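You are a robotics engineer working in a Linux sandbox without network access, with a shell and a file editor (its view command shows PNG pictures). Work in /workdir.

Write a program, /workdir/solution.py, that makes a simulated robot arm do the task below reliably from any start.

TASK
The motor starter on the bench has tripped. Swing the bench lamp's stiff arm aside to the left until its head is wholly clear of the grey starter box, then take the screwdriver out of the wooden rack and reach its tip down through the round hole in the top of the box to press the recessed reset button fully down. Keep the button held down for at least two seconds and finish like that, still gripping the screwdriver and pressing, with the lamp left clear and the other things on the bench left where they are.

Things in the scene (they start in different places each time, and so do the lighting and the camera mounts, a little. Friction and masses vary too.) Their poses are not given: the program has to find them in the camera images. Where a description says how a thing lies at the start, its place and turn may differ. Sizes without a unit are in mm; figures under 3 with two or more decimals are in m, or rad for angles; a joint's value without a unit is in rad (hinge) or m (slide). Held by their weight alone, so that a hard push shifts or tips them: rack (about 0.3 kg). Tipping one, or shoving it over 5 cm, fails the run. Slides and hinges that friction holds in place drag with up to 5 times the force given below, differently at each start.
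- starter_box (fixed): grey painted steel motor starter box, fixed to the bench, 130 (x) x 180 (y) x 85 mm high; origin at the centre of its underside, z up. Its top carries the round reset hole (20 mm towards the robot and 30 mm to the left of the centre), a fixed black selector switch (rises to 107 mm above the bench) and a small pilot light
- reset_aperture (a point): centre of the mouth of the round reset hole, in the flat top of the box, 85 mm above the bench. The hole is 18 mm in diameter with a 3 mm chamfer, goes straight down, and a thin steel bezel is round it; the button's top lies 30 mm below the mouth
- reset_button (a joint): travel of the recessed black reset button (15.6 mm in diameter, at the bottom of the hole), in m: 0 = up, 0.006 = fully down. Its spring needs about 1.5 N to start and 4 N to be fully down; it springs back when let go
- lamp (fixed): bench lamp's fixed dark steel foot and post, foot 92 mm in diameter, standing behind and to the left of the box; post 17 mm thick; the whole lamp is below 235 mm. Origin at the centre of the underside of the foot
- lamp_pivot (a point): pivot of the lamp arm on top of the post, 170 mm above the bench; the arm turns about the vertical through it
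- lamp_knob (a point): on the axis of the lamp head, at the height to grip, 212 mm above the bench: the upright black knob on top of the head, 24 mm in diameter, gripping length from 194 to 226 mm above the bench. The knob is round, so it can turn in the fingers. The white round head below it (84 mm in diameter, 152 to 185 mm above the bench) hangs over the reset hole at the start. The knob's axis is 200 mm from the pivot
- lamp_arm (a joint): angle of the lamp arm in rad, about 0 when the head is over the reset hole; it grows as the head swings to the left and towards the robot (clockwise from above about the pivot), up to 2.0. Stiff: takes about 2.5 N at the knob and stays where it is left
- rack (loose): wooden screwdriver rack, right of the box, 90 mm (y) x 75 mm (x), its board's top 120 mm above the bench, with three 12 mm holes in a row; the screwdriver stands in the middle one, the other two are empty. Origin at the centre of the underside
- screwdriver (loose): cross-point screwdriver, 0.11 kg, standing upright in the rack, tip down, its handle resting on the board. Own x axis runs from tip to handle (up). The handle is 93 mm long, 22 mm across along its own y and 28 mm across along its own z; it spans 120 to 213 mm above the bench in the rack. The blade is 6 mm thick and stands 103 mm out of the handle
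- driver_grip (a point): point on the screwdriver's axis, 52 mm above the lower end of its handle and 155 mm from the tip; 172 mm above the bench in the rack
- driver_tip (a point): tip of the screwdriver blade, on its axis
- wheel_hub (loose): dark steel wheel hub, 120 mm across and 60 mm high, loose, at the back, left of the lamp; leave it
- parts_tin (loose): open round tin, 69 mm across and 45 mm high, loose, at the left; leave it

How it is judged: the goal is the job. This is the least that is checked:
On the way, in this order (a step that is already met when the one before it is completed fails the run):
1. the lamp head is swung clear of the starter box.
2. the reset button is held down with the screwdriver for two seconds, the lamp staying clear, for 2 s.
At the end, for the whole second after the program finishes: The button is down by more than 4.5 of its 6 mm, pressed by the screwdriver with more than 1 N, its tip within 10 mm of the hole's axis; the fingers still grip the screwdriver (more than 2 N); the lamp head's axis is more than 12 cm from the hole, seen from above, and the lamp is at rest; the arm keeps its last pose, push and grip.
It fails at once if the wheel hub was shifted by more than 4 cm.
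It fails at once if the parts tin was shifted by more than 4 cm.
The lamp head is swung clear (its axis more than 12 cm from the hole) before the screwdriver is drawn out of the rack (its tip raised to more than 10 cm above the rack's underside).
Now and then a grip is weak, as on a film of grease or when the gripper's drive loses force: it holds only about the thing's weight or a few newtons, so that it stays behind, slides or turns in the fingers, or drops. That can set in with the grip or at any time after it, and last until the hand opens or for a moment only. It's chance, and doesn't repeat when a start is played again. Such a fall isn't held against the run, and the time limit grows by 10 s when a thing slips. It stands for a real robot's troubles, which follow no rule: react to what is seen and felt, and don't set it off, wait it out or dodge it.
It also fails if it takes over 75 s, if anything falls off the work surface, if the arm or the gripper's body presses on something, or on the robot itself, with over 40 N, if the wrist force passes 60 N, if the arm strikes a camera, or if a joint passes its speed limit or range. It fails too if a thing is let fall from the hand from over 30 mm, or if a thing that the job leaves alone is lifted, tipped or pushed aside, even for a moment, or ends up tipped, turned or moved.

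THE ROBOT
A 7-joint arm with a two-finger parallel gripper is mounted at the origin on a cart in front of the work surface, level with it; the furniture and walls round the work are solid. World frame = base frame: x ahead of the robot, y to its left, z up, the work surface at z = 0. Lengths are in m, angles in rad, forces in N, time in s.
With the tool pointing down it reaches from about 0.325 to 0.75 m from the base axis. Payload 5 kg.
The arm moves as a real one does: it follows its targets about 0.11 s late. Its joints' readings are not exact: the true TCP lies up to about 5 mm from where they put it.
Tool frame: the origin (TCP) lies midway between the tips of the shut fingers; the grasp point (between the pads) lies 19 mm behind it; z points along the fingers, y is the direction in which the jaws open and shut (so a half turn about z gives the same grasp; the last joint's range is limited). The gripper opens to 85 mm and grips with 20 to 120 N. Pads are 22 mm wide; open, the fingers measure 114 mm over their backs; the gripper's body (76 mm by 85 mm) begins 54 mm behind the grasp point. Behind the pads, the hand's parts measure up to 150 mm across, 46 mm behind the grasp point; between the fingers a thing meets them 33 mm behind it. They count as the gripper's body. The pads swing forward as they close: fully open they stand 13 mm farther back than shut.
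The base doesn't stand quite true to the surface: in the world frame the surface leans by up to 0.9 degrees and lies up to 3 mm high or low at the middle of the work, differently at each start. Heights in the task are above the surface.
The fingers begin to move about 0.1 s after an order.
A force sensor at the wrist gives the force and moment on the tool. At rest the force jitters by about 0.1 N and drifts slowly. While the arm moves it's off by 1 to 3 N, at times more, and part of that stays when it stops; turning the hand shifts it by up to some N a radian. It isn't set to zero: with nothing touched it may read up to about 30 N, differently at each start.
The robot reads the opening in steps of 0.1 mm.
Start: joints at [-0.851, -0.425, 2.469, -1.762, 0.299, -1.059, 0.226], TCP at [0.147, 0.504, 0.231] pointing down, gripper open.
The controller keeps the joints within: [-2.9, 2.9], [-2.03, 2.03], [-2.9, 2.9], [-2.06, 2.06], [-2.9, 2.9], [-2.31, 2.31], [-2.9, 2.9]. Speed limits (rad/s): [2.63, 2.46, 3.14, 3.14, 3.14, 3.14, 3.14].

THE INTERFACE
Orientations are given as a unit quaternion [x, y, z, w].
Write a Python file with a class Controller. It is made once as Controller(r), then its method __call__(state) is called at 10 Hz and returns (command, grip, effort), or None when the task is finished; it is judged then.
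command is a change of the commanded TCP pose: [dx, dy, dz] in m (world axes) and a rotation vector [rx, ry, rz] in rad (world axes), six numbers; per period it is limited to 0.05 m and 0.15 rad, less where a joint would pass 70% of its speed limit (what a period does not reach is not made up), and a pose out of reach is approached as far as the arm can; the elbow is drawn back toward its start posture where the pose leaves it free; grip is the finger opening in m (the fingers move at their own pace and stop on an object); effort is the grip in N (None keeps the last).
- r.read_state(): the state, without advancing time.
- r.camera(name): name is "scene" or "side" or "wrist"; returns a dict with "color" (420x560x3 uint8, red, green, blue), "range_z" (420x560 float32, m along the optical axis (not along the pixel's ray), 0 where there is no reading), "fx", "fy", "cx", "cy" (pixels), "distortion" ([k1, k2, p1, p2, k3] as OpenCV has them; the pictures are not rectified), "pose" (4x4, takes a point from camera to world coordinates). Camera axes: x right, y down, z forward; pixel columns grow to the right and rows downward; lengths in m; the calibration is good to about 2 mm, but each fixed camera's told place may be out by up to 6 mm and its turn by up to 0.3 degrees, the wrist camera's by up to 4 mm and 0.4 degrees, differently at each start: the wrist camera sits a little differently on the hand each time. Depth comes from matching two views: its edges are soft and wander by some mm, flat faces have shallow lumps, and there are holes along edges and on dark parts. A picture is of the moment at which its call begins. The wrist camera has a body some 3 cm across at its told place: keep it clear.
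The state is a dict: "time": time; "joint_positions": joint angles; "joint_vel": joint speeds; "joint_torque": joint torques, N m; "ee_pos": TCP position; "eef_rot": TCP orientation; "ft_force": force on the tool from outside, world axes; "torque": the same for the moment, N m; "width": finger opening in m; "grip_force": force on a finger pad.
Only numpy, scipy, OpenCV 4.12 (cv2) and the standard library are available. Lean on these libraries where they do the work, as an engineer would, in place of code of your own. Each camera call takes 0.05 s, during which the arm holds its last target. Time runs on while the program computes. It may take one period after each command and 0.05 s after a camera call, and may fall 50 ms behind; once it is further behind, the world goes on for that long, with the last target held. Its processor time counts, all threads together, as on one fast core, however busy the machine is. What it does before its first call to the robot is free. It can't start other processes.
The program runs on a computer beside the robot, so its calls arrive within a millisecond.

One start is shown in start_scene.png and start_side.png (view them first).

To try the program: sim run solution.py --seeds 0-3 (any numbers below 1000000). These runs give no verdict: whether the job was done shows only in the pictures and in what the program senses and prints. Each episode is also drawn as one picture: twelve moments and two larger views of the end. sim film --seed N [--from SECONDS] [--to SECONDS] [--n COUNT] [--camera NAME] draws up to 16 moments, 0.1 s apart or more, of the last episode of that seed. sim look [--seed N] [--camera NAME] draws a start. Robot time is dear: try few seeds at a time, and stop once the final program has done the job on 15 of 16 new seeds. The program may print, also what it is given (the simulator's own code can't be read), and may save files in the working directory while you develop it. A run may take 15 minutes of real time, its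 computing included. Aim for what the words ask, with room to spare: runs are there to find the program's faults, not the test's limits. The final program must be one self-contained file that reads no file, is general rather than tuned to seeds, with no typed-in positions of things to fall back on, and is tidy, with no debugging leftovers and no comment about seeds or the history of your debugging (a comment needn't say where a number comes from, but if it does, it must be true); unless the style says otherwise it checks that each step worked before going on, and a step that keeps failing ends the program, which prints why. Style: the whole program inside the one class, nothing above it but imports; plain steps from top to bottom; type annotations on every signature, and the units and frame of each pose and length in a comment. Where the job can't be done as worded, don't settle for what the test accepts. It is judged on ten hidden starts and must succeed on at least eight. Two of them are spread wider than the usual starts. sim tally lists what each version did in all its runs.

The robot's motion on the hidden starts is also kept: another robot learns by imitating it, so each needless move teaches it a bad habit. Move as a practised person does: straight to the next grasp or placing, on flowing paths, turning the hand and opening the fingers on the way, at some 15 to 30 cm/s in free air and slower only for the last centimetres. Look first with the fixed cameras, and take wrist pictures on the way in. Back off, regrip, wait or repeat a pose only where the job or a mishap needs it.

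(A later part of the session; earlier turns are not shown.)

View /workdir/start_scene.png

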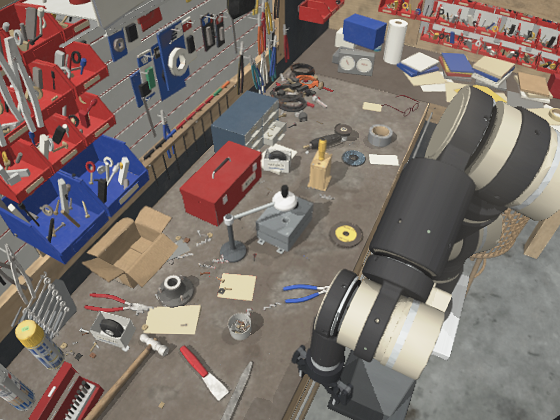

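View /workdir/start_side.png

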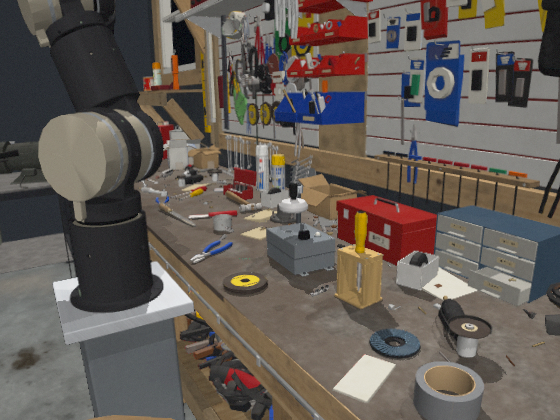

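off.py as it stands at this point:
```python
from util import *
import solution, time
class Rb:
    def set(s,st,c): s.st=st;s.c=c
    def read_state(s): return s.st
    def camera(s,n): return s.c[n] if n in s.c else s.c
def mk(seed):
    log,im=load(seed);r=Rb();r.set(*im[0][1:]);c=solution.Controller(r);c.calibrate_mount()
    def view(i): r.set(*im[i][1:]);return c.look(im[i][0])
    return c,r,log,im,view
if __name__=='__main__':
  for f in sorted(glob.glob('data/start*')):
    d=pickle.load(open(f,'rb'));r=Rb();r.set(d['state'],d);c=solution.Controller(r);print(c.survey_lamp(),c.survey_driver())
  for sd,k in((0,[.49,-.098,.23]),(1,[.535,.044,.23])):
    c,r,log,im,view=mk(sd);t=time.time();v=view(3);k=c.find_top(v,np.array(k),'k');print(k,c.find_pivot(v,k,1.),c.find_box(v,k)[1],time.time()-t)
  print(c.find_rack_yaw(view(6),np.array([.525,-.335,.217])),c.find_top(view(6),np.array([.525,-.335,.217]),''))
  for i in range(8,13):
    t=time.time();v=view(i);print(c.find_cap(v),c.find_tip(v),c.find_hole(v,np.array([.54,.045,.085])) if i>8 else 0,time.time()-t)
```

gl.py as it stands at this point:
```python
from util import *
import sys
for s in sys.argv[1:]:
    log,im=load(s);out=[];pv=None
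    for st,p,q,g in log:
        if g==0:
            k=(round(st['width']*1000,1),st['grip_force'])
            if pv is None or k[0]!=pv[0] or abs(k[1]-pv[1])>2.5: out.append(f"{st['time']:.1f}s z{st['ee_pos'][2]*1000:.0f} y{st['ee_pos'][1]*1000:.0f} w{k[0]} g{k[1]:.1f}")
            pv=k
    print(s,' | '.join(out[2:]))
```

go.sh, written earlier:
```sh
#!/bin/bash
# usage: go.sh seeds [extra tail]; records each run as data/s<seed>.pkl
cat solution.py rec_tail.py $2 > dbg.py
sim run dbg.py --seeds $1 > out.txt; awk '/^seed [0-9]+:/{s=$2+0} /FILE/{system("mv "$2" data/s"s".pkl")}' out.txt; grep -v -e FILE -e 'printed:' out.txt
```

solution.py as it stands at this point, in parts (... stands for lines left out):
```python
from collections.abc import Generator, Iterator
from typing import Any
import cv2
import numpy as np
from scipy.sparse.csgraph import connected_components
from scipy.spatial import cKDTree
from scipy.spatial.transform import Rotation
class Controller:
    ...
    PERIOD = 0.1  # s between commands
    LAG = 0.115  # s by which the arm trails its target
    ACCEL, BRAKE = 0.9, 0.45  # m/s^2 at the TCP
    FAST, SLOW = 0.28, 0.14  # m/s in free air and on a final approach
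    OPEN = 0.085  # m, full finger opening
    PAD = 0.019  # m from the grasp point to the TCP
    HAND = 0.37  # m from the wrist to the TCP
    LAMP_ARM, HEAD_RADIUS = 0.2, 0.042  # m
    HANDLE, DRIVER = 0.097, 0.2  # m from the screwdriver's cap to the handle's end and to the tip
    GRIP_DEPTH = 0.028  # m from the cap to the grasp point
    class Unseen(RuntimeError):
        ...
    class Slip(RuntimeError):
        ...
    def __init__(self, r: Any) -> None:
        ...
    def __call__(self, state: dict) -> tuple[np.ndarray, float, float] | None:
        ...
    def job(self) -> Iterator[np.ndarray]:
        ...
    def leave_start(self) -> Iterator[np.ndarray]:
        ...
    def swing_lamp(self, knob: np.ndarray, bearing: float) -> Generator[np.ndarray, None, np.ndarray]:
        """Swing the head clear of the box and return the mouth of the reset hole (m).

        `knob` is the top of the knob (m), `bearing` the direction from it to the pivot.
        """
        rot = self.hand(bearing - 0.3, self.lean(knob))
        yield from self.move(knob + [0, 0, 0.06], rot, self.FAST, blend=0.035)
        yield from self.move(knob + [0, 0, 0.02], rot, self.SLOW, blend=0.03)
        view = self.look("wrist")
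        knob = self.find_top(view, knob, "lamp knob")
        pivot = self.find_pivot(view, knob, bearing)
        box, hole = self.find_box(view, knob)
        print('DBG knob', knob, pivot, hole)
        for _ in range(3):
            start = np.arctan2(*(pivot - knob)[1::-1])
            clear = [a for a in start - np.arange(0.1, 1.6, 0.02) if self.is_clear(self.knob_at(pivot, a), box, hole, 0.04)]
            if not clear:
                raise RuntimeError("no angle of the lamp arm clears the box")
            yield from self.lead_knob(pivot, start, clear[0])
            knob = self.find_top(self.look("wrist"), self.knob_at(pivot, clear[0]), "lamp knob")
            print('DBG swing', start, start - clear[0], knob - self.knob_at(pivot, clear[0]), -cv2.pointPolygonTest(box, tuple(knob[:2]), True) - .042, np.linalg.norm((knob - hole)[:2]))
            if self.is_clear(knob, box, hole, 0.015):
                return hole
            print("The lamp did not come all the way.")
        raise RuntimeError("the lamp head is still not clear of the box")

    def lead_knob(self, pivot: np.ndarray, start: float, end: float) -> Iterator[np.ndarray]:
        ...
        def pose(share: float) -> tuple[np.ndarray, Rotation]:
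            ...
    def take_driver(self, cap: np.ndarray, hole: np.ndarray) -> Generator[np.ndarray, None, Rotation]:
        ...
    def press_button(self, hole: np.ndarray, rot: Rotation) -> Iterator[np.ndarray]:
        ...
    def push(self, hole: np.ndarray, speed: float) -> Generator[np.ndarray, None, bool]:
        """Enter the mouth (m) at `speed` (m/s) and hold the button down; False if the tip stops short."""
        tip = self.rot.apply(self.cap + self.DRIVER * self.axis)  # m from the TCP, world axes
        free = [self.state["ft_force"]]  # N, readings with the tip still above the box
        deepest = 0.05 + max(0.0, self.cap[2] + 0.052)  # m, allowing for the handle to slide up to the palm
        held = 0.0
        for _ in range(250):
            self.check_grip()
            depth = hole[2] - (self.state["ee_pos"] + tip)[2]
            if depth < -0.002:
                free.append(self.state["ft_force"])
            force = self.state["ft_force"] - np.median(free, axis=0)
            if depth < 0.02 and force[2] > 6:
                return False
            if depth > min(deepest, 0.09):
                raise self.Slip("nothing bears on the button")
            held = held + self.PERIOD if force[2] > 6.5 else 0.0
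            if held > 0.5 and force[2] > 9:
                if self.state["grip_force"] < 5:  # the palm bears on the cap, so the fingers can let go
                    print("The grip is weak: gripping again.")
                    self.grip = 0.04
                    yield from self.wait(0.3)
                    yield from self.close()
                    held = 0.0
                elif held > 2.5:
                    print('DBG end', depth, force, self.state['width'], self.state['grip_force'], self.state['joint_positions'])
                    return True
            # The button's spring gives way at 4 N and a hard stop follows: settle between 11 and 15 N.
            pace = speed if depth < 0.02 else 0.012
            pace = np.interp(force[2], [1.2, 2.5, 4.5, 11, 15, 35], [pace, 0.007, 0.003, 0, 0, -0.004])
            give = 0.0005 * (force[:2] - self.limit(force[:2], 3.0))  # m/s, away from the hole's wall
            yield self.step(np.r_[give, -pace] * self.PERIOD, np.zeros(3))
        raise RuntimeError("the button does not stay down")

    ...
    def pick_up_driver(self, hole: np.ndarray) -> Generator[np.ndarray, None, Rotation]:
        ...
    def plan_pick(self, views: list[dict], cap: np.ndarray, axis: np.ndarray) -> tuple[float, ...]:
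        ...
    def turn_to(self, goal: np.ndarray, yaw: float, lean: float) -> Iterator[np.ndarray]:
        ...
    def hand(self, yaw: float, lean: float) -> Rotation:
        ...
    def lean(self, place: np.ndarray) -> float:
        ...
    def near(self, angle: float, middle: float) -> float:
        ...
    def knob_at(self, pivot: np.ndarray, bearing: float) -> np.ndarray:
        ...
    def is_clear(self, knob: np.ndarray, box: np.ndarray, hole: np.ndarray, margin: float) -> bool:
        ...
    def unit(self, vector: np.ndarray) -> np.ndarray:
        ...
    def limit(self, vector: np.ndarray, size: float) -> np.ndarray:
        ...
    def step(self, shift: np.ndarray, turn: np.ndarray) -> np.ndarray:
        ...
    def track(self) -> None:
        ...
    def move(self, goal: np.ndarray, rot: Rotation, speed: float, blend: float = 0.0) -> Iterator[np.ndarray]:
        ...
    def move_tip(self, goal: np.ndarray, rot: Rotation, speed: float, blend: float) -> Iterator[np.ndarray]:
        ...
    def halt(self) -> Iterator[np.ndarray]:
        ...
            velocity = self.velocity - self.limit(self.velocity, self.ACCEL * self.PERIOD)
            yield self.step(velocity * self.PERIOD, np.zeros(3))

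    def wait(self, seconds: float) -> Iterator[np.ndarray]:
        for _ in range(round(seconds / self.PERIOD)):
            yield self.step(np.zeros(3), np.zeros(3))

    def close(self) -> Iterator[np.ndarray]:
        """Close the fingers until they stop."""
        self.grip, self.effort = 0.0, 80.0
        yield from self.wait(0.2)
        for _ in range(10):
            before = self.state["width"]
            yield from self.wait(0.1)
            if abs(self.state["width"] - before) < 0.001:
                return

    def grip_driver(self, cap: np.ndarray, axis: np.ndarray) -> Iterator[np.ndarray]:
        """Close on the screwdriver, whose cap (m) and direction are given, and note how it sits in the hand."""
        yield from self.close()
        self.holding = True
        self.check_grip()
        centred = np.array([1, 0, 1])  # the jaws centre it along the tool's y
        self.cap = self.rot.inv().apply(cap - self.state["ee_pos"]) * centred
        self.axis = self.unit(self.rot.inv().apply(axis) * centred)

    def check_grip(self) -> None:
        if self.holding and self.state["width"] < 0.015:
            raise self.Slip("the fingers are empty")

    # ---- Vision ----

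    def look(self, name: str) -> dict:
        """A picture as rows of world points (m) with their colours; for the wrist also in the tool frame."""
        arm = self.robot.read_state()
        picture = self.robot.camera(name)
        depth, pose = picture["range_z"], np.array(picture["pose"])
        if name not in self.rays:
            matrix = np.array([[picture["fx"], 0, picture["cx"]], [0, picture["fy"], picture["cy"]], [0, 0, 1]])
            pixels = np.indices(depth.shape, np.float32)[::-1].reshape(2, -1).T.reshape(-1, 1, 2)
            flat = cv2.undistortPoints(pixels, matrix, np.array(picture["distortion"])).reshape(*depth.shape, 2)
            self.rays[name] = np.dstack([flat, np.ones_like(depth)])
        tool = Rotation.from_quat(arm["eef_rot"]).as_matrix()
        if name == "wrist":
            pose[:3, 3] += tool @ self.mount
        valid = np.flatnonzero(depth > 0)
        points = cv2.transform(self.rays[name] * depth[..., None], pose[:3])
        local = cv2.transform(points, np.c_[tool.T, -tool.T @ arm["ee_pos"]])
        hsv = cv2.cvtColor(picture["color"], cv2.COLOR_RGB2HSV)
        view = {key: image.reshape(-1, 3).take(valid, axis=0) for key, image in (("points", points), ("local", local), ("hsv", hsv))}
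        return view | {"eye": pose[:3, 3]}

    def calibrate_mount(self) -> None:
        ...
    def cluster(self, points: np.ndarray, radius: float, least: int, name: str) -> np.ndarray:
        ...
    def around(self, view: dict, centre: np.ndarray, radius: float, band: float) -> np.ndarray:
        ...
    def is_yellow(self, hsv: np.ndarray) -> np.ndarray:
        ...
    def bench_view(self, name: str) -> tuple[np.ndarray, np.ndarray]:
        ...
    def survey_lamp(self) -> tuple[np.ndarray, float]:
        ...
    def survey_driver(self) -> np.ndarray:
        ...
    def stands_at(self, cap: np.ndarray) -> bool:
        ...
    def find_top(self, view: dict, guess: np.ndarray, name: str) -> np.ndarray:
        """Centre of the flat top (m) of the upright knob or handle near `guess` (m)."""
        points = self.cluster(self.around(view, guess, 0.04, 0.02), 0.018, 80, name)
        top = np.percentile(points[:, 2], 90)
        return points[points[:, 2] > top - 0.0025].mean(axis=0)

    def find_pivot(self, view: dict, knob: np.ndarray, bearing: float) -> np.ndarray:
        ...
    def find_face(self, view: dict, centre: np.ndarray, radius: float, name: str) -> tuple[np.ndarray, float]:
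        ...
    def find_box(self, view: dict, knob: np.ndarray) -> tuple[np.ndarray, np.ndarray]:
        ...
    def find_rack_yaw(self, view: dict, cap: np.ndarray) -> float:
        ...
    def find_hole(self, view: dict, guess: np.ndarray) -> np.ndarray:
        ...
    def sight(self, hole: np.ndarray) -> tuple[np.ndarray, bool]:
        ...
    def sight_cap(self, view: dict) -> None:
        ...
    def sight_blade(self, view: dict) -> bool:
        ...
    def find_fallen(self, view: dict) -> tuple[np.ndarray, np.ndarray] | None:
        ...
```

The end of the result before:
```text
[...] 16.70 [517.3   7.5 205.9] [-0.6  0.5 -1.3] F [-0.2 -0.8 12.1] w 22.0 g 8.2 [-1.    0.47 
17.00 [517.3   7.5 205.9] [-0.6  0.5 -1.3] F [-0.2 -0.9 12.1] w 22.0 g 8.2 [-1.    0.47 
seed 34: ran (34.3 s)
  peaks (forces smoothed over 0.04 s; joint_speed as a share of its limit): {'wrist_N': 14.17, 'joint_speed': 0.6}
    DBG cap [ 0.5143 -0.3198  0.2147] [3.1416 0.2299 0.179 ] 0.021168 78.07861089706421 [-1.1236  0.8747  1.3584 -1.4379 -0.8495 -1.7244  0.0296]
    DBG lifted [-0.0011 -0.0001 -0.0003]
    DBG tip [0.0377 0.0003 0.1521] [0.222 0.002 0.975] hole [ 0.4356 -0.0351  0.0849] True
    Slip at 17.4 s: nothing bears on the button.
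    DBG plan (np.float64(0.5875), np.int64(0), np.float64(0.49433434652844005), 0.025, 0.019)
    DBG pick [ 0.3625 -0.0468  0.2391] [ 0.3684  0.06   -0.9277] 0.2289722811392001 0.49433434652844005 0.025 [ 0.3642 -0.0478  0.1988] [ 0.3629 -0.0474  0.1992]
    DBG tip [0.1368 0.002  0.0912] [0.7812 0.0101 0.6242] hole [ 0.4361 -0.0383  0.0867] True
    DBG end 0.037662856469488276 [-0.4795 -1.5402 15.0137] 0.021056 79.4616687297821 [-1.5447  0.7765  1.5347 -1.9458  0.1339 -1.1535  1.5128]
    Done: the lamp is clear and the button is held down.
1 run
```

```bash
cd /workdir; python3 - <<'E'
s=open('solution.py').read()
def rep(a,b):
    global s
    assert a in s,a
    s=s.replace(a,b)
rep('self.state["grip_force"] < 5:  # the palm bears on the cap, so the fingers can let go','self.state["grip_force"] < 3:  # then the palm bears the load, and the fingers can let go')
rep('''            print("The lamp did not come all the way.")
''','''            print("The lamp did not come all the way.")
            yield from self.move(knob + [0, 0, 0.045], self.rot, self.FAST, blend=0.012)
''')
rep("self.around(view, guess, 0.04, 0.02)","self.around(view, guess, 0.12, 0.02)")
rep('''            clear = [a for a in start - np.arange(0.1, 1.6, 0.02) if self.is_clear(self.knob_at(pivot, a), box, hole, 0.04)]
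''','''            bearings = start - np.arange(0.1, 1.6, 0.02)
            clear = [end for end in bearings if self.is_clear(self.knob_at(pivot, end), box, hole, 0.04)]
''')
rep('''            start = np.arctan2(*(pivot - knob)[1::-1])''','''            start = np.arctan2(pivot[1] - knob[1], pivot[0] - knob[0])''')
rep('''        view = {key: image.reshape(-1, 3).take(valid, axis=0) for key, image in (("points", points), ("local", local), ("hsv", hsv))}
        return view | {"eye": pose[:3, 3]}''','''        images = {"points": points, "local": local, "hsv": hsv}
        view = {key: image.reshape(-1, 3).take(valid, axis=0) for key, image in images.items()}
        return view | {"eye": pose[:3, 3]}''')
rep('''"""A picture as rows of world points (m) with their colours; for the wrist also in the tool frame."""''','''"""A picture as rows of "points" (m, world), "local" (m, tool frame) and "hsv", and its "eye" (m)."""''')
open('solution.py','w').write(s)
E
cat > v13.py <<'E'
from off import *
for s in list(range(14))+list(range(20,26)):
    c,r,log,im,view=mk(s);o=[]
    for i,z in((3,.23),(4,.23),(6,.217)):
        v=view(i);g=np.r_[im[i][1]['ee_pos'][:2],z];t=time.time();a=c.find_top(v,g,'');t=time.time()-t
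        P=c.cluster(c.around(v,a,.03,.02),.018,80,'');top=np.percentile(P[:,2],90);b=P[P[:,2]>top-.0025].mean(0)
        o.append((round(float(np.linalg.norm(a-b))*1000,1),len(P),len(c.around(v,g,.12,.02))))
    print(s,o)
E
python3 v13.py
cat > lamp_tail.py <<'E'

_Rec = Controller
class Controller(_Rec):
    t0 = None
    def __call__(s, st):
        o = super().__call__(st)
        if s.t0 is None and o is not None and o[1] == 0.028: s.t0 = st['time']
        if o is not None and s.t0 is not None and st['time'] < s.t0 + 1.9 and o[1] == 0.028: return o[0], 0.085, o[2]
        return o
E
./go.sh 35 lamp_tail.py | cut -c1-180; echo "3.9 99 0.0221" > delay.txt; ./go.sh 33 slip_tail.py | cut -c1-180; python3 gl.py 33
```

```text
0 [(0.0, 1019, 1093), (0.0, 1514, 1742), (0.0, 1101, 1122)]
1 [(0.0, 982, 1041), (0.0, 1370, 1536), (0.0, 1031, 1076)]
2 [(0.0, 965, 994), (0.0, 1092, 1215), (0.0, 986, 934)]
3 [(0.0, 994, 1037), (0.0, 1260, 1374), (0.0, 1055, 1056)]
4 [(0.0, 982, 1017), (0.0, 1393, 1552), (0.0, 1102, 1143)]
5 [(0.0, 888, 897), (0.0, 1425, 1540), (0.1, 1145, 1072)]
6 [(0.0, 952, 1066), (0.0, 1355, 1573), (0.1, 1168, 1297)]
7 [(0.0, 970, 1041), (0.0, 1122, 1345), (0.0, 1103, 1085)]
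8 [(0.0, 920, 958), (0.0, 1243, 1421), (0.0, 1068, 1128)]
9 [(0.0, 893, 932), (0.0, 1484, 1619), (0.0, 1190, 1250)]
10 [(0.0, 957, 990), (0.0, 1450, 1642), (0.0, 1076, 1075)]
11 [(0.0, 922, 872), (0.0, 1396, 1344), (0.0, 1089, 1080)]
12 [(0.0, 930, 994), (0.0, 1233, 1378), (0.0, 1142, 1237)]
13 [(0.0, 1002, 1065), (0.0, 1381, 1549), (0.0, 1074, 1103)]
20 [(0.0, 987, 1056), (0.0, 1379, 1521), (0.0, 1128, 1243)]
21 [(0.0, 1009, 1083), (0.0, 1249, 1392), (0.1, 1177, 1306)]
22 [(0.0, 870, 856), (0.0, 1319, 1387), (0.0, 1075, 1094)]
23 [(0.0, 1024, 1137), (0.0, 1242, 1387), (0.0, 1112, 1246)]
24 [(0.0, 750, 760), (0.0, 1300, 1403), (0.0, 1094, 1086)]
25 [(0.0, 942, 977), (0.0, 1471, 1663), (0.0, 1102, 1164)]
seed 35: ran (18.6 s)
  peaks (forces smoothed over 0.04 s; joint_speed as a share of its limit): {'wrist_N': 16.81, 'joint_speed': 0.56}
    DBG coarse [ 0.5241 -0.0714  0.23  ] 0.7691546837156598 [ 0.4158 -0.4177  0.217 ] [ 0.0024 -0.0004  0.    ]
    DBG box -0.10767173602995811 0.1298831200227234 0.18015751172794095
    DBG knob [ 0.5289 -0.0673  0.2279] [0.6699 0.0747 0.2279] [ 0.5415 -0.0619  0.082 ]
    DBG swing 0.7888330540751425 0.8400000000000001 [ 0.003  -0.0297  0.0008] 0.018554790715630078 0.13555064110820383
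    DBG cap [ 0.4295 -0.4061  0.2131] [3.1416 0.     0.452 ] 0.021168 77.97585368156433 [-1.5782  0.7066  1.4459 -1.7733 -0.7293 -1.3367 -0.4167]
    DBG lifted [-0.0012 -0.0004  0.0021]
    DBG tip [-0.0007 -0.0006  0.1589] [-0.0011 -0.0015  1.    ] hole [ 0.5433 -0.0611  0.0827] True
    DBG end 0.03511097311050668 [-0.5558  1.0278 15.0563] 0.021168 80.78205943107605 [-1.053   0.5457  1.5421 -1.8816 -0.5717 -1.2901  0.2071]
    Done: the lamp is clear and the button is held down.
seed 35 drawn, picture: /workdir/pics/film_48_35.png
1 run
seed 33: ran (33.4 s)
  peaks (forces smoothed over 0.04 s; joint_speed as a share of its limit): {'wrist_N': 14.92, 'joint_speed': 0.56}
    DBG coarse [0.5161 0.0028 0.23  ] 1.1294385691823805 [ 0.4326 -0.3333  0.217 ] [-0.0041  0.0001  0.    ]
    DBG box 0.13455013874001676 0.12816189975427145 0.1796413041593316
    DBG knob [0.5285 0.0004 0.2297] [0.6129 0.1817 0.2297] [0.5142 0.0074 0.085 ]
    DBG swing 1.13522480809058 0.9200000000000002 [ 0.002  -0.0015  0.0007] 0.04536813165596814 0.1608222425021655
    DBG cap [ 0.4404 -0.3256  0.2194] [3.1416 0.0156 0.0432] 0.021168 78.08707237243652 [-1.4715  0.5547  1.3829 -1.8867 -0.5912 -1.22    0.0707]
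    DBG lifted [-0.0013 -0.0003 -0.0001]
    DBG tip [ 0.0013 -0.0006  0.1577] [ 0.0155 -0.0014  0.9999] hole [0.5156 0.0081 0.0857] True
    Slip at 17.4 s: nothing bears on the button.
    DBG plan (np.float64(0.5847249990299129), np.int64(0), np.float64(0.13331157523630038), 0.025, 0.019)
    DBG pick [0.4425 0.0046 0.2405] [ 0.3756  0.0324 -0.9262] 0.022671972893169023 0.13331157523630038 0.025 [0.4492 0.0063 0.2006] [0.4494 0.0053 0.1985]
    DBG tip [0.0891 0.0003 0.1327] [0.5009 0.0028 0.8655] hole [0.5173 0.0047 0.0873] True
    DBG end 0.036974656298002395 [-2.3891 -0.8087 15.1524] 0.021168 80.0852108001709 [-1.2677  0.6118  1.5781 -1.8955 -0.124  -1.0824  1.9072]
    Done: the lamp is clear and the button is held down.
seed 33 drawn, picture: /workdir/pics/film_49_33.png
1 run
33 8.8s z176 y-326 w21.8 g9.2 | 8.9s z177 y-326 w21.2 g78.1 | 9.2s z184 y-324 w21.7 g29.0 | 9.2s z201 y-324 w21.7 g25.8 | 13.1s z222 y7 w22.1 g0.0 | 22.1s z204 y5 w45.0 g0.0 | 22.3s z200 y6 w31.7 g0.0 | 22.4s z200 y6 w21.2 g78.1 | 22.5s z200 y5 w21.1 g78.2 | 22.6s z201 y6 w21.2 g78.3 | 22.8s z219 y7 w21.1 g78.4 | 29.8s z210 y15 w21.2 g79.8
```

```bash
cd /workdir; python3 - <<'E'
s=open('solution.py').read()
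def between(a,b,new):
    global s
    i=s.index(a);j=s.index(b,i) if b else len(s)
    s=s[:i]+new+s[j:]
def rep(a,b):
    global s
    assert a in s,a
    s=s.replace(a,b)
between("            if held > 0.5 and force[2] > 9:","            # The button's spring",'''            if held > 2.5 and force[2] > 9:
                if self.state["grip_force"] < 3:
                    raise self.Slip("the fingers have lost their grip")
                return True
''')
rep("box, hole, 0.015)","box, hole, 0.025)")
between("    def close(","    def check_grip",'''    def grip_driver(self, cap: np.ndarray, axis: np.ndarray) -> Iterator[np.ndarray]:
        """Close on the screwdriver, given its cap (m) and direction, and note how it sits in the hand."""
        self.grip, self.effort = 0.0, 80.0
        yield from self.wait(0.2)
        for _ in range(10):
            before = self.state["width"]
            yield from self.wait(0.1)
            if abs(self.state["width"] - before) < 0.001:
                break
        self.holding = True
        self.check_grip()
        centred = np.array([1, 0, 1])  # the jaws centre it along the tool's y
        self.cap = self.rot.inv().apply(cap - self.state["ee_pos"]) * centred
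        self.axis = self.unit(self.rot.inv().apply(axis) * centred)

''')
s=''.join(l for l in s.splitlines(True) if 'DBG' not in l)
open('solution.py','w').write(s)
E
./go.sh 35 lamp_tail.py; cat solution.py; awk 'length>120{print FILENAME": "FNR" "length}' solution.py
```

```text
seed 35: ran (21.25 s)
  peaks (forces smoothed over 0.04 s; joint_speed as a share of its limit): {'wrist_N': 15.76, 'joint_speed': 0.56}
    The lamp did not come all the way.
    Done: the lamp is clear and the button is held down.
seed 35 drawn, picture: /workdir/pics/film_50_35.png
1 run
from collections.abc import Generator, Iterator
from typing import Any

import cv2
import numpy as np
from scipy.sparse.csgraph import connected_components
from scipy.spatial import cKDTree
from scipy.spatial.transform import Rotation


class Controller:
    """Swings the lamp aside, fetches the screwdriver and holds the reset button down.

    Lengths are in m, angles in rad, forces in N and times in s. Positions and rotations
    are in the world frame unless a comment says tool frame. Each step is a generator
    that yields one motion command per period.
    """

    PERIOD = 0.1  # s between commands
    LAG = 0.115  # s by which the arm trails its target
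    ACCEL, BRAKE = 0.9, 0.45  # m/s^2 at the TCP
    FAST, SLOW = 0.28, 0.14  # m/s in free air and on a final approach
    OPEN = 0.085  # m, full finger opening
    PAD = 0.019  # m from the grasp point to the TCP
    HAND = 0.37  # m from the wrist to the TCP
    LAMP_ARM, HEAD_RADIUS = 0.2, 0.042  # m
    HANDLE, DRIVER = 0.097, 0.2  # m from the screwdriver's cap to the handle's end and to the tip
    GRIP_DEPTH = 0.028  # m from the cap to the grasp point

    class Unseen(RuntimeError):
        """A thing could not be found in a picture."""

    class Slip(RuntimeError):
        """The screwdriver did not stay in the fingers."""

    def __init__(self, r: Any) -> None:
        self.robot = r
        self.state = r.read_state()
        self.pos = np.array(self.state["ee_pos"])  # commanded TCP position, m
        self.rot = Rotation.from_quat(self.state["eef_rot"])  # commanded tool orientation
        self.velocity, self.spin = np.zeros(3), np.zeros(3)  # commanded, m/s and rad/s
        self.sent: list[tuple[float, np.ndarray]] = []  # the last few commands and their times
        self.grip, self.effort = self.OPEN, 40.0  # m, N
        self.idle_force = np.array(self.state["ft_force"])  # N, reading with nothing touched
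        self.holding = False
        self.cap = np.zeros(3)  # the held screwdriver's cap, m, tool frame
        self.axis = np.array([0.0, 0.0, 1.0])  # its direction from cap to tip, tool frame
        self.rays: dict[str, np.ndarray] = {}  # per camera: each pixel's ray, camera frame
        self.mount = np.zeros(3)  # correction to the wrist camera's place, m, tool frame
        self.steps = self.job()

    def __call__(self, state: dict) -> tuple[np.ndarray, float, float] | None:
        self.state = state
        try:
            command = next(self.steps, None)
        except RuntimeError as reason:
            print(f"Stopped: {reason}.")
            return None
        if command is None:
            return None
        self.sent = self.sent[-3:] + [(self.robot.read_state()["time"], command)]
        return command, self.grip, self.effort

    # ---- The job ----

    def job(self) -> Iterator[np.ndarray]:
        self.calibrate_mount()
        knob, bearing = self.survey_lamp()
        cap = self.survey_driver()
        yield from self.leave_start()
        hole = yield from self.swing_lamp(knob, bearing)
        in_rack = True
        for _ in range(4):
            try:
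                rot = yield from (self.take_driver(cap, hole) if in_rack else self.pick_up_driver(hole))
                yield from self.press_button(hole, rot)
                print("Done: the lamp is clear and the button is held down.")
                return
            except self.Slip as slip:
                print(f"Slip at {self.state['time']:.1f} s: {slip}.")
                self.holding, self.grip = False, self.OPEN
                yield from self.halt()
                yield from self.wait(0.4)
                in_rack = self.stands_at(cap)
        raise RuntimeError("the screwdriver keeps slipping")

    def leave_start(self) -> Iterator[np.ndarray]:
        """Swing in front of the base along a raised arc.

        Passing high and close to the base brings the shoulder forward, and only in that
        posture does the first joint have the range for the right side of the bench.
        """
        azimuth, radius, height = 0.55, 0.46, 0.33  # rad and m about the base axis
        via = np.array([radius * np.cos(azimuth), radius * np.sin(azimuth), height])
        yield from self.move(via, self.hand(azimuth, 0.0), self.FAST, blend=0.1)

    def swing_lamp(self, knob: np.ndarray, bearing: float) -> Generator[np.ndarray, None, np.ndarray]:
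        """Swing the head clear of the box and return the mouth of the reset hole (m).

        `knob` is the top of the knob (m), `bearing` the direction from it to the pivot.
        """
        rot = self.hand(bearing - 0.3, self.lean(knob))
        yield from self.move(knob + [0, 0, 0.06], rot, self.FAST, blend=0.035)
        yield from self.move(knob + [0, 0, 0.02], rot, self.SLOW, blend=0.03)
        view = self.look("wrist")
        knob = self.find_top(view, knob, "lamp knob")
        pivot = self.find_pivot(view, knob, bearing)
        box, hole = self.find_box(view, knob)
        for _ in range(3):
            start = np.arctan2(pivot[1] - knob[1], pivot[0] - knob[0])
            bearings = start - np.arange(0.1, 1.6, 0.02)
            clear = [end for end in bearings if self.is_clear(self.knob_at(pivot, end), box, hole, 0.04)]
            if not clear:
                raise RuntimeError("no angle of the lamp arm clears the box")
            yield from self.lead_knob(pivot, start, clear[0])
            knob = self.find_top(self.look("wrist"), self.knob_at(pivot, clear[0]), "lamp knob")
            if self.is_clear(knob, box, hole, 0.025):
                return hole
            print("The lamp did not come all the way.")
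            yield from self.move(knob + [0, 0, 0.045], self.rot, self.FAST, blend=0.012)
        raise RuntimeError("the lamp head is still not clear of the box")

    def lead_knob(self, pivot: np.ndarray, start: float, end: float) -> Iterator[np.ndarray]:
        """Lead the knob round the pivot (m, at knob-top height) between two bearings, then let go.

        The fingers close round the knob without clamping it: it has to turn and slide
        between the pads, or the rigid lamp and the stiff arm would fight each other.
        """
        def pose(share: float) -> tuple[np.ndarray, Rotation]:
            bearing = start + (end - start) * share
            grasp = self.knob_at(pivot, bearing) - [0, 0, 0.013]
            rot = self.hand(bearing - 0.3 * (1 - share), self.lean(grasp))
            return grasp + rot.apply([0, 0, self.PAD]), rot

        self.grip, self.effort = 0.055, 40.0
        yield from self.move(*pose(0.0), self.SLOW)
        self.grip = 0.028
        yield from self.wait(0.1)
        periods = max(8, round((start - end) * self.LAMP_ARM / (0.11 * self.PERIOD)))
        for time in np.arange(1, periods + 1) / periods:
            if np.linalg.norm(self.state["ft_force"] - self.idle_force) > 38:
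                break
            goal, rot = pose(time * time * (3 - 2 * time))
            yield self.step(goal - self.pos, (rot * self.rot.inv()).as_rotvec())
        self.grip = self.OPEN
        yield from self.wait(0.1)
        yield from self.move(self.pos + [0, 0, 0.085], self.rot, self.FAST, blend=0.025)

    def take_driver(self, cap: np.ndarray, hole: np.ndarray) -> Generator[np.ndarray, None, Rotation]:
        """Grip the handle from above, draw it out of the rack and return the orientation to press in.

        `cap` is roughly the handle's top and `hole` the mouth of the reset hole (both m).
        """
        lean = min(self.lean(hole), max(0.0, (0.75 - np.linalg.norm(cap[:2])) / self.HAND))
        yield from self.move(cap + [0, 0, 0.065], self.hand(0.0, lean), self.FAST, blend=0.09)
        yaw = self.find_rack_yaw(self.look("wrist"), cap)
        rot = self.hand(yaw, lean)
        yield from self.move(cap + [0, 0, 0.065], rot, self.FAST, blend=0.035)
        yield from self.move(cap + [0, 0, 0.02], rot, self.SLOW, blend=0.03)
        cap = self.find_top(self.look("wrist"), cap, "screwdriver")
        self.grip = 0.05
        grasp = cap - [0, 0, self.GRIP_DEPTH] + rot.apply([0, 0, self.PAD])  # TCP, m
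        yield from self.move(grasp, rot, self.SLOW)
        yield from self.grip_driver(cap, np.array([0.0, 0.0, -1.0]))

        # The grip is checked on the way up, while the blade is still in the rack.
        gripped = self.cap
        yield from self.move(grasp + [0, 0, 0.145], rot, 0.22, blend=0.085)
        self.sight_cap(self.look("wrist"))
        if (self.cap - gripped)[2] > 0.013:
            yield from self.halt()
            self.sight_cap(self.look("wrist"))
            yield from self.move(grasp + [0, 0, (self.cap - gripped)[2] + 0.006], rot, self.SLOW)
            raise self.Slip("the handle slid, so it is set back in the rack")
        yield from self.move(grasp + [0, 0, 0.145], rot, 0.22, blend=0.035)
        return self.hand(np.clip(yaw, -0.5, 0.5), lean)

    def press_button(self, hole: np.ndarray, rot: Rotation) -> Iterator[np.ndarray]:
        """Carry the screwdriver to the hole's mouth (m), turning the hand to about `rot`, and press."""
        yield from self.move_tip(hole + [0, 0, 0.06], rot, self.FAST, blend=0.06)
        hole, _ = self.sight(hole)
        yield from self.move_tip(hole + [0, 0, 0.06], rot, self.FAST, blend=0.025)
        ring = [(0, 0), (0, -0.009), (0, 0.009), (0.008, -0.005), (-0.008, -0.005), (0.008, 0.005), (-0.008, 0.005)]  # m
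        for aside in ring:
            yield from self.move_tip(hole + [0, 0, 0.025], rot, 0.1, blend=0.02)
            hole, seen = self.sight(hole)
            # With the hole out of view, the tip feels for it: slowly, and then in a ring round the estimate.
            aim = hole + ([0, 0, 0.004] if seen else [*aside, 0.01])
            yield from self.move_tip(aim, rot, 0.1, blend=0.002)
            if (yield from self.push(hole, 0.022 if seen else 0.008)):
                return
            print("The tip stopped short of the button.")
            yield from self.move(self.pos + [0, 0, 0.035], self.rot, 0.1)
        raise RuntimeError("the tip does not find the hole")

    def push(self, hole: np.ndarray, speed: float) -> Generator[np.ndarray, None, bool]:
        """Enter the mouth (m) at `speed` (m/s) and hold the button down; False if the tip stops short."""
        tip = self.rot.apply(self.cap + self.DRIVER * self.axis)  # m from the TCP, world axes
        free = [self.state["ft_force"]]  # N, readings with the tip still above the box
        deepest = 0.05 + max(0.0, self.cap[2] + 0.052)  # m, allowing for the handle to slide up to the palm
        held = 0.0
        for _ in range(250):
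            self.check_grip()
            depth = hole[2] - (self.state["ee_pos"] + tip)[2]
            if depth < -0.002:
                free.append(self.state["ft_force"])
            force = self.state["ft_force"] - np.median(free, axis=0)
            if depth < 0.02 and force[2] > 6:
                return False
            if depth > min(deepest, 0.09):
                raise self.Slip("nothing bears on the button")
            held = held + self.PERIOD if force[2] > 6.5 else 0.0
            if held > 2.5 and force[2] > 9:
                if self.state["grip_force"] < 3:
                    raise self.Slip("the fingers have lost their grip")
                return True
            # The button's spring gives way at 4 N and a hard stop follows: settle between 11 and 15 N.
            pace = speed if depth < 0.02 else 0.012
            pace = np.interp(force[2], [1.2, 2.5, 4.5, 11, 15, 35], [pace, 0.007, 0.003, 0, 0, -0.004])
            give = 0.0005 * (force[:2] - self.limit(force[:2], 3.0))  # m/s, away from the hole's wall
            yield self.step(np.r_[give, -pace] * self.PERIOD, np.zeros(3))
        raise RuntimeError("the button does not stay down")

    # ---- After a drop ----

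    def pick_up_driver(self, hole: np.ndarray) -> Generator[np.ndarray, None, Rotation]:
        """Take the fallen screwdriver as it lies and return the orientation that makes it upright.

        The handle then lies aslant in the fingers, so the hand leans to the right, away from
        the lamp, to press at the hole (m).
        """
        high = 0.33  # m, TCP height that clears everything on the bench
        yield from self.move(np.r_[self.pos[:2], high], self.rot, self.FAST)
        views = []
        for place in (self.pos, hole + [-0.1, -0.1, 0], hole + [-0.08, 0.15, 0], hole + [0.08, -0.2, 0]):
            yield from self.turn_to(np.r_[place[:2], high], 0.0, self.lean(place))
            yield from self.wait(0.3)
            views.append(self.look("wrist"))
            if found := self.find_fallen(views[-1]):
                break
        else:
            raise self.Unseen("cannot see the fallen screwdriver")
        above = np.r_[(found[0] + 0.05 * found[1])[:2], high]
        yield from self.turn_to(above, 0.0, self.lean(above))
        views.append(self.look("wrist"))
        cap, axis = self.find_fallen(views[-1]) or found
        yaw, lean, along, beyond = self.plan_pick(views, cap, axis)
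        rot = self.hand(yaw, lean)
        approach = rot.apply([0, 0, 1])
        grasp = cap + along * axis + beyond * approach  # TCP, m
        yield from self.turn_to(grasp + approach * (high - grasp[2]) / approach[2], yaw, lean)
        yield from self.move(grasp - 0.09 * approach, rot, 0.2)
        cap, axis = self.find_fallen(self.look("wrist")) or (cap, axis)
        grasp = cap + along * axis + beyond * approach
        self.grip = 0.045
        yield from self.move(grasp, rot, 0.08)
        yield from self.grip_driver(cap, axis)
        if axis[2] < -0.6:  # it may be standing in the hole
            yield from self.move(self.pos - 0.045 * axis, rot, self.SLOW, blend=0.005)
        yield from self.move(self.pos + approach * (high - self.pos[2]) / approach[2], rot, 0.2, blend=0.02)
        slant = float(np.arctan2(self.axis[0], self.axis[2]))
        yield from self.turn_to(np.r_[hole[:2] - [0, 0.05], high], -1.6, 0.3)
        yield from self.turn_to(self.pos, -1.6, slant)
        return self.hand(-1.6, slant)

    def plan_pick(self, views: list[dict], cap: np.ndarray, axis: np.ndarray) -> tuple[float, ...]:
        """The best grasp that leaves room for the hand, on a screwdriver given by its cap (m) and direction.

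        Returns the hand's yaw and lean, the place on the handle (m from the cap) and how far
        the fingertips reach beyond the handle's axis (m).
        """
        points = np.vstack([view["points"][::3] for view in views])
        points = points[(points[:, 2] > 0.02) & (points[:, 2] < 0.25)] - cap
        beside = points - np.outer(np.clip(points @ axis, 0, self.DRIVER), axis)
< truncated lines 281-367 >
... 0.001) and (blend > 0 or angle < 0.01):
                return
            pace = min(speed, np.sqrt(2 * self.BRAKE * distance + (self.BRAKE * dt / 2) ** 2) - self.BRAKE * dt / 2)
            velocity = self.velocity + self.limit(self.limit(gap / dt, pace) - self.velocity, self.ACCEL * dt)
            rate = min(1.2, 2 * np.sqrt(angle), angle / max((distance - blend) / speed, dt))
            spin = self.spin + self.limit(self.limit(twist / dt, rate) - self.spin, 4.0 * dt)
            yield self.step(velocity * dt, spin * dt)
        raise RuntimeError("the arm cannot reach its goal")

    def move_tip(self, goal: np.ndarray, rot: Rotation, speed: float, blend: float) -> Iterator[np.ndarray]:
        """Take the held screwdriver's tip to `goal` (m), with `rot` corrected so that it points straight down."""
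        rot = Rotation.align_vectors([0, 0, -1], rot.apply(self.axis))[0] * rot
        yield from self.move(goal - rot.apply(self.cap + self.DRIVER * self.axis), rot, speed, blend)

    def halt(self) -> Iterator[np.ndarray]:
        while np.linalg.norm(self.velocity) > 0:
            velocity = self.velocity - self.limit(self.velocity, self.ACCEL * self.PERIOD)
            yield self.step(velocity * self.PERIOD, np.zeros(3))

    def wait(self, seconds: float) -> Iterator[np.ndarray]:
        for _ in range(round(seconds / self.PERIOD)):
            yield self.step(np.zeros(3), np.zeros(3))

    def grip_driver(self, cap: np.ndarray, axis: np.ndarray) -> Iterator[np.ndarray]:
        """Close on the screwdriver, given its cap (m) and direction, and note how it sits in the hand."""
        self.grip, self.effort = 0.0, 80.0
        yield from self.wait(0.2)
        for _ in range(10):
            before = self.state["width"]
            yield from self.wait(0.1)
            if abs(self.state["width"] - before) < 0.001:
                break
        self.holding = True
        self.check_grip()
        centred = np.array([1, 0, 1])  # the jaws centre it along the tool's y
        self.cap = self.rot.inv().apply(cap - self.state["ee_pos"]) * centred
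        self.axis = self.unit(self.rot.inv().apply(axis) * centred)

    def check_grip(self) -> None:
        if self.holding and self.state["width"] < 0.015:
            raise self.Slip("the fingers are empty")

    # ---- Vision ----

    def look(self, name: str) -> dict:
        """A picture as rows of "points" (m, world), "local" (m, tool frame) and "hsv", and its "eye" (m)."""
        arm = self.robot.read_state()
        picture = self.robot.camera(name)
        depth, pose = picture["range_z"], np.array(picture["pose"])
        if name not in self.rays:
            matrix = np.array([[picture["fx"], 0, picture["cx"]], [0, picture["fy"], picture["cy"]], [0, 0, 1]])
            pixels = np.indices(depth.shape, np.float32)[::-1].reshape(2, -1).T.reshape(-1, 1, 2)
            flat = cv2.undistortPoints(pixels, matrix, np.array(picture["distortion"])).reshape(*depth.shape, 2)
            self.rays[name] = np.dstack([flat, np.ones_like(depth)])
        tool = Rotation.from_quat(arm["eef_rot"]).as_matrix()
        if name == "wrist":
            pose[:3, 3] += tool @ self.mount
        valid = np.flatnonzero(depth > 0)
        points = cv2.transform(self.rays[name] * depth[..., None], pose[:3])
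        local = cv2.transform(points, np.c_[tool.T, -tool.T @ arm["ee_pos"]])
        hsv = cv2.cvtColor(picture["color"], cv2.COLOR_RGB2HSV)
        images = {"points": points, "local": local, "hsv": hsv}
        view = {key: image.reshape(-1, 3).take(valid, axis=0) for key, image in images.items()}
        return view | {"eye": pose[:3, 3]}

    def calibrate_mount(self) -> None:
        """Correct the wrist camera's told place by where it sees the open pads."""
        x, y, z = self.look("wrist")["local"].T  # m, tool frame
        pads = (abs(x) < 0.03) & (abs(y) > 0.025) & (abs(y) < 0.07) & (z > -0.045) & (z < 0)
        left, right = pads & (y > 0), pads & (y < 0)
        if min(left.sum(), right.sum()) > 200:
            near_edge = np.percentile(x[pads], 85)
            self.mount = np.array([0.0097 - near_edge, -(np.median(y[left]) + np.median(y[right])) / 2, 0])

    def cluster(self, points: np.ndarray, radius: float, least: int, name: str) -> np.ndarray:
        """The densest group of at least `least` points within `radius` (m) of a vertical line."""
        if len(points) >= least:
            flat = points[:, :2]
            sample = flat[:: 1 + len(flat) // 400]
            centre = sample[cKDTree(sample).query_ball_point(sample, radius, return_length=True).argmax()]
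            for _ in range(4):
                near = points[np.linalg.norm(flat - centre, axis=1) < radius]
                centre = near[:, :2].mean(axis=0)
            if len(near) >= least:
                return near
        raise self.Unseen(f"cannot see the {name}")

    def around(self, view: dict, centre: np.ndarray, radius: float, band: float) -> np.ndarray:
        """World points within `radius` of `centre` sideways and `band` in height (all m), less the open hand."""
        level = np.flatnonzero(abs(view["points"][:, 2] - centre[2]) < band)
        points, local = view["points"][level], view["local"][level]
        hand = (local[:, 2] < -0.045) | ((local[:, 2] < 0) & (abs(local[:, 1]) > 0.024))
        return points[~hand & (np.linalg.norm(points[:, :2] - centre[:2], axis=1) < radius)]

    def is_yellow(self, hsv: np.ndarray) -> np.ndarray:
        return (hsv[:, 0] > 17) & (hsv[:, 0] < 32) & (hsv[:, 1] > 140)

    def bench_view(self, name: str) -> tuple[np.ndarray, np.ndarray]:
        """A fixed camera's points (m) and colours within reach, scaled to put the bench at z = 0."""
        view = self.look(name)
        points, eye = view["points"], view["eye"]
        keep = (points[:, 0] > 0.25) & (np.hypot(points[:, 0], points[:, 1]) < 0.82) & (points[:, 2] < 0.26)
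        points = points[keep]
        bench = np.median(points[abs(points[:, 2]) < 0.025, 2])
        return eye + (points - eye) * eye[2] / (eye[2] - bench), view["hsv"][keep]

    def survey_lamp(self) -> tuple[np.ndarray, float]:
        """Roughly, the top of the lamp's knob (m) and the direction from it to the pivot."""
        points, hsv = self.bench_view("scene")
        lamp = (points[:, 2] > 0.15) & (points[:, 2] < 0.2) & (hsv[:, 1] < 70)
        head = self.cluster(points[lamp & (hsv[:, 2] > 110)], 0.045, 60, "lamp head")
        centre = np.percentile(head[:, :2], [3, 97], axis=0).mean(axis=0)
        offset = points[lamp] - np.r_[centre, 0]
        ring = abs(np.hypot(offset[:, 0], offset[:, 1]) - self.LAMP_ARM) < 0.03
        x, y, _ = self.cluster(offset[ring & (offset[:, 1] > 0)], 0.02, 8, "lamp post").mean(axis=0)
        return np.r_[centre, 0.23], float(np.arctan2(y, x))

    def survey_driver(self) -> np.ndarray:
        """Roughly, the top of the screwdriver's handle (m) as it stands in the rack."""
        points, hsv = self.bench_view("side")
        standing = self.is_yellow(hsv) & (points[:, 2] > 0.135) & (points[:, 1] < 0)
        return np.r_[self.cluster(points[standing], 0.025, 30, "screwdriver")[:, :2].mean(axis=0), 0.217]

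    def stands_at(self, cap: np.ndarray) -> bool:
        """Whether the screwdriver still stands with its top at about `cap` (m)."""
        try:
            return bool(np.linalg.norm(self.survey_driver() - cap) < 0.035)
        except self.Unseen:
            return False

    def find_top(self, view: dict, guess: np.ndarray, name: str) -> np.ndarray:
        """Centre of the flat top (m) of the upright knob or handle near `guess` (m)."""
        points = self.cluster(self.around(view, guess, 0.12, 0.02), 0.018, 80, name)
        top = np.percentile(points[:, 2], 90)
        return points[points[:, 2] > top - 0.0025].mean(axis=0)

    def find_pivot(self, view: dict, knob: np.ndarray, bearing: float) -> np.ndarray:
        """The pivot's axis at the height of the knob's top (m), from the line of the lamp's arm."""
        offset = self.around(view, knob - [0, 0, 0.057], 0.17, 0.01) - knob
        angles = np.arctan2(offset[:, 1], offset[:, 0])
        arm = (np.hypot(offset[:, 0], offset[:, 1]) > 0.07) & (abs(angles - bearing) < 0.3)
        if arm.sum() > 50:
            bearing = np.median(angles[arm])
        return knob + self.LAMP_ARM * np.array([np.cos(bearing), np.sin(bearing), 0])

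    def find_face(self, view: dict, centre: np.ndarray, radius: float, name: str) -> tuple[np.ndarray, float]:
        """Points (m) of the level rectangular face near `centre` (m), and its yaw within 45 degrees."""
        points = self.around(view, centre, radius, 0.015)
        cell = 0.002  # m
        mask = np.zeros((round(2 * radius / cell) + 1,) * 2, np.uint8)
        if len(points) > 300:
            points = points[abs(points[:, 2] - np.median(points[:, 2])) < 0.005]
            cells = tuple(((points[:, :2] - centre[:2] + radius) / cell).astype(int).T)
            mask[cells] = 1
            mask = cv2.morphologyEx(mask, cv2.MORPH_CLOSE, np.ones((3, 3)))
            mask = cv2.morphologyEx(mask, cv2.MORPH_OPEN, cv2.getStructuringElement(cv2.MORPH_ELLIPSE, (7, 7)))
        if mask.sum() < 300:
            raise self.Unseen(f"cannot see the {name}")
        points = points[mask[cells] > 0]
        angle = cv2.minAreaRect(points[:, :2].astype(np.float32))[2]
        return points, float(np.radians((angle + 45) % 90 - 45))

    def find_box(self, view: dict, knob: np.ndarray) -> tuple[np.ndarray, np.ndarray]:
        """The box's four corners seen from above (m) and the mouth of its hole (m)."""
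        lid, yaw = self.find_face(view, knob - [0, 0, 0.145], 0.17, "starter box")
        turn = Rotation.from_euler("z", yaw)
        x, y, z = turn.inv().apply(lid).T
        centre = np.array([x.min() + 0.065, y.max() - 0.09, np.median(z)])  # by its near and left edges
        corners = turn.apply(centre + [[0.065, 0.09, 0], [0.065, -0.09, 0], [-0.065, -0.09, 0], [-0.065, 0.09, 0]])
        return corners[:, :2].astype(np.float32), turn.apply(centre + [-0.02, 0.03, 0])

    def find_rack_yaw(self, view: dict, cap: np.ndarray) -> float:
        """The yaw of the rack under `cap` (m), which puts the jaws on the handle's flats; 0 if it is hidden."""
        try:
            board, yaw = self.find_face(view, cap - [0, 0, self.HANDLE], 0.08, "rack")
        except self.Unseen:
            return 0.0
        depth, width, _ = np.ptp(Rotation.from_euler("z", -yaw).apply(board), axis=0)
        return yaw - np.sign(yaw) * np.pi / 2 if depth > width + 0.015 and abs(yaw) > 0.5 else yaw

    def find_hole(self, view: dict, guess: np.ndarray) -> np.ndarray:
        """Centre of the hole's mouth (m) near `guess` (m): where the rays that see below the lid cross it."""
        lid = self.around(view, guess, 0.04, 0.012)
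        if len(lid) < 1500:
            raise self.Unseen("cannot see round the reset hole")
        height = np.median(lid[:, 2])
        pit = self.around(view, np.r_[guess[:2], height - 0.022], 0.03, 0.018)
        eye = view["eye"]
        mouth = eye + (pit - eye) * (height - eye[2]) / (pit[:, 2:] - eye[2])
        return self.cluster(mouth, 0.012, 40, "reset hole").mean(axis=0)

    def sight(self, hole: np.ndarray) -> tuple[np.ndarray, bool]:
        """Measure the held screwdriver and the hole's mouth (m) in one picture; say if both were seen."""
        view = self.look("wrist")
        self.sight_cap(view)
        seen = self.sight_blade(view)
        try:
            return self.find_hole(view, hole), seen
        except self.Unseen:
            return hole, False

    def sight_cap(self, view: dict) -> None:
        """Update the held screwdriver's pose from its handle and its dark cap, where that is in view."""
        between = np.flatnonzero(abs(view["local"][:, 1]) < 0.009)
        local, hsv = view["local"][between], view["hsv"][between]  # m, tool frame
        handle = local[self.is_yellow(hsv) & (np.linalg.norm(local, axis=1) < 0.09)]
        if self.axis[2] < 0.8 or len(handle) < 300:
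            return
        axis = np.linalg.eigh(np.cov(handle.T))[1][:, -1]
        axis *= np.sign(axis[2])
        offset = local - handle[handle @ axis < np.percentile(handle @ axis, 5)].mean(axis=0)
        cap = local[(hsv[:, 1] < 110) & (abs(offset @ axis) < 0.005) & (np.linalg.norm(offset, axis=1) < 0.022)]
        if len(cap) > 100:
            self.cap, self.axis = np.median(cap, axis=0), axis

    def sight_blade(self, view: dict) -> bool:
        """Update the held screwdriver's direction from its blade; False if that is not in view."""
        local = view["local"][abs(view["local"][:, 1]) < 0.03]  # m, tool frame
        offset = local[abs(np.linalg.norm(local - self.cap, axis=1) - 0.152) < 0.03] - self.cap
        axis = self.axis
        for radius in (0.025, 0.008):
            blade = offset[(np.linalg.norm(np.cross(offset, axis), axis=1) < radius) & (offset @ axis > 0)]
            if len(blade) < 15:
                return False
            axis = self.unit(np.median(self.unit(blade), axis=0))
        self.axis = self.unit(axis + 0.01 * np.cross(axis, [0, 1, 0]))  # only the blade's near side is seen
        return True

    def find_fallen(self, view: dict) -> tuple[np.ndarray, np.ndarray] | None:
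        """The loose screwdriver's cap (m) and the direction to its tip, if its handle is in view."""
        points = view["points"][self.is_yellow(view["hsv"])]
        points = points[(points[:, 2] < 0.27) & (np.linalg.norm(points[:, :2], axis=1) < 0.8)]
        if len(points) < 200:
            return None
        points = points[np.unique(np.round(points / 0.002), axis=0, return_index=True)[1]]  # even spacing
        tree = cKDTree(points)
        labels = connected_components(tree.sparse_distance_matrix(tree, 0.005), directed=False)[1]
        for label in np.flatnonzero(np.bincount(labels) >= 200):
            centre = points[labels == label].mean(axis=0)
            offset = points[labels == label] - centre
            variances, axes = np.linalg.eigh(np.cov(offset.T))
            axis = axes[:, -1]
            side = self.unit(np.cross(axis, view["eye"] - centre))
            along, across = offset @ axis, offset @ side
            low, high = np.percentile(along, [1, 99])
            if not (0.075 < high - low < 0.12 and np.sqrt(variances[0]) > 0.0025 and across.std() < 0.01):
                continue  # not a rod of the handle's size
            middle = (low + high) / 2
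            widths = [across[abs(along - middle - shift) < 0.01].std() for shift in (-0.025, 0.025)]
            centre = centre + middle * axis - 0.009 * np.cross(side, axis)  # from the surface to the axis
            if (axis[2] > 0) if abs(axis[2]) > 0.6 else (widths[0] < widths[1]):
                axis = -axis  # the blade's end of the handle is the lower or the thinner one
            return centre - axis * self.HANDLE / 2, axis
        return None
solution.py: 183 121
```

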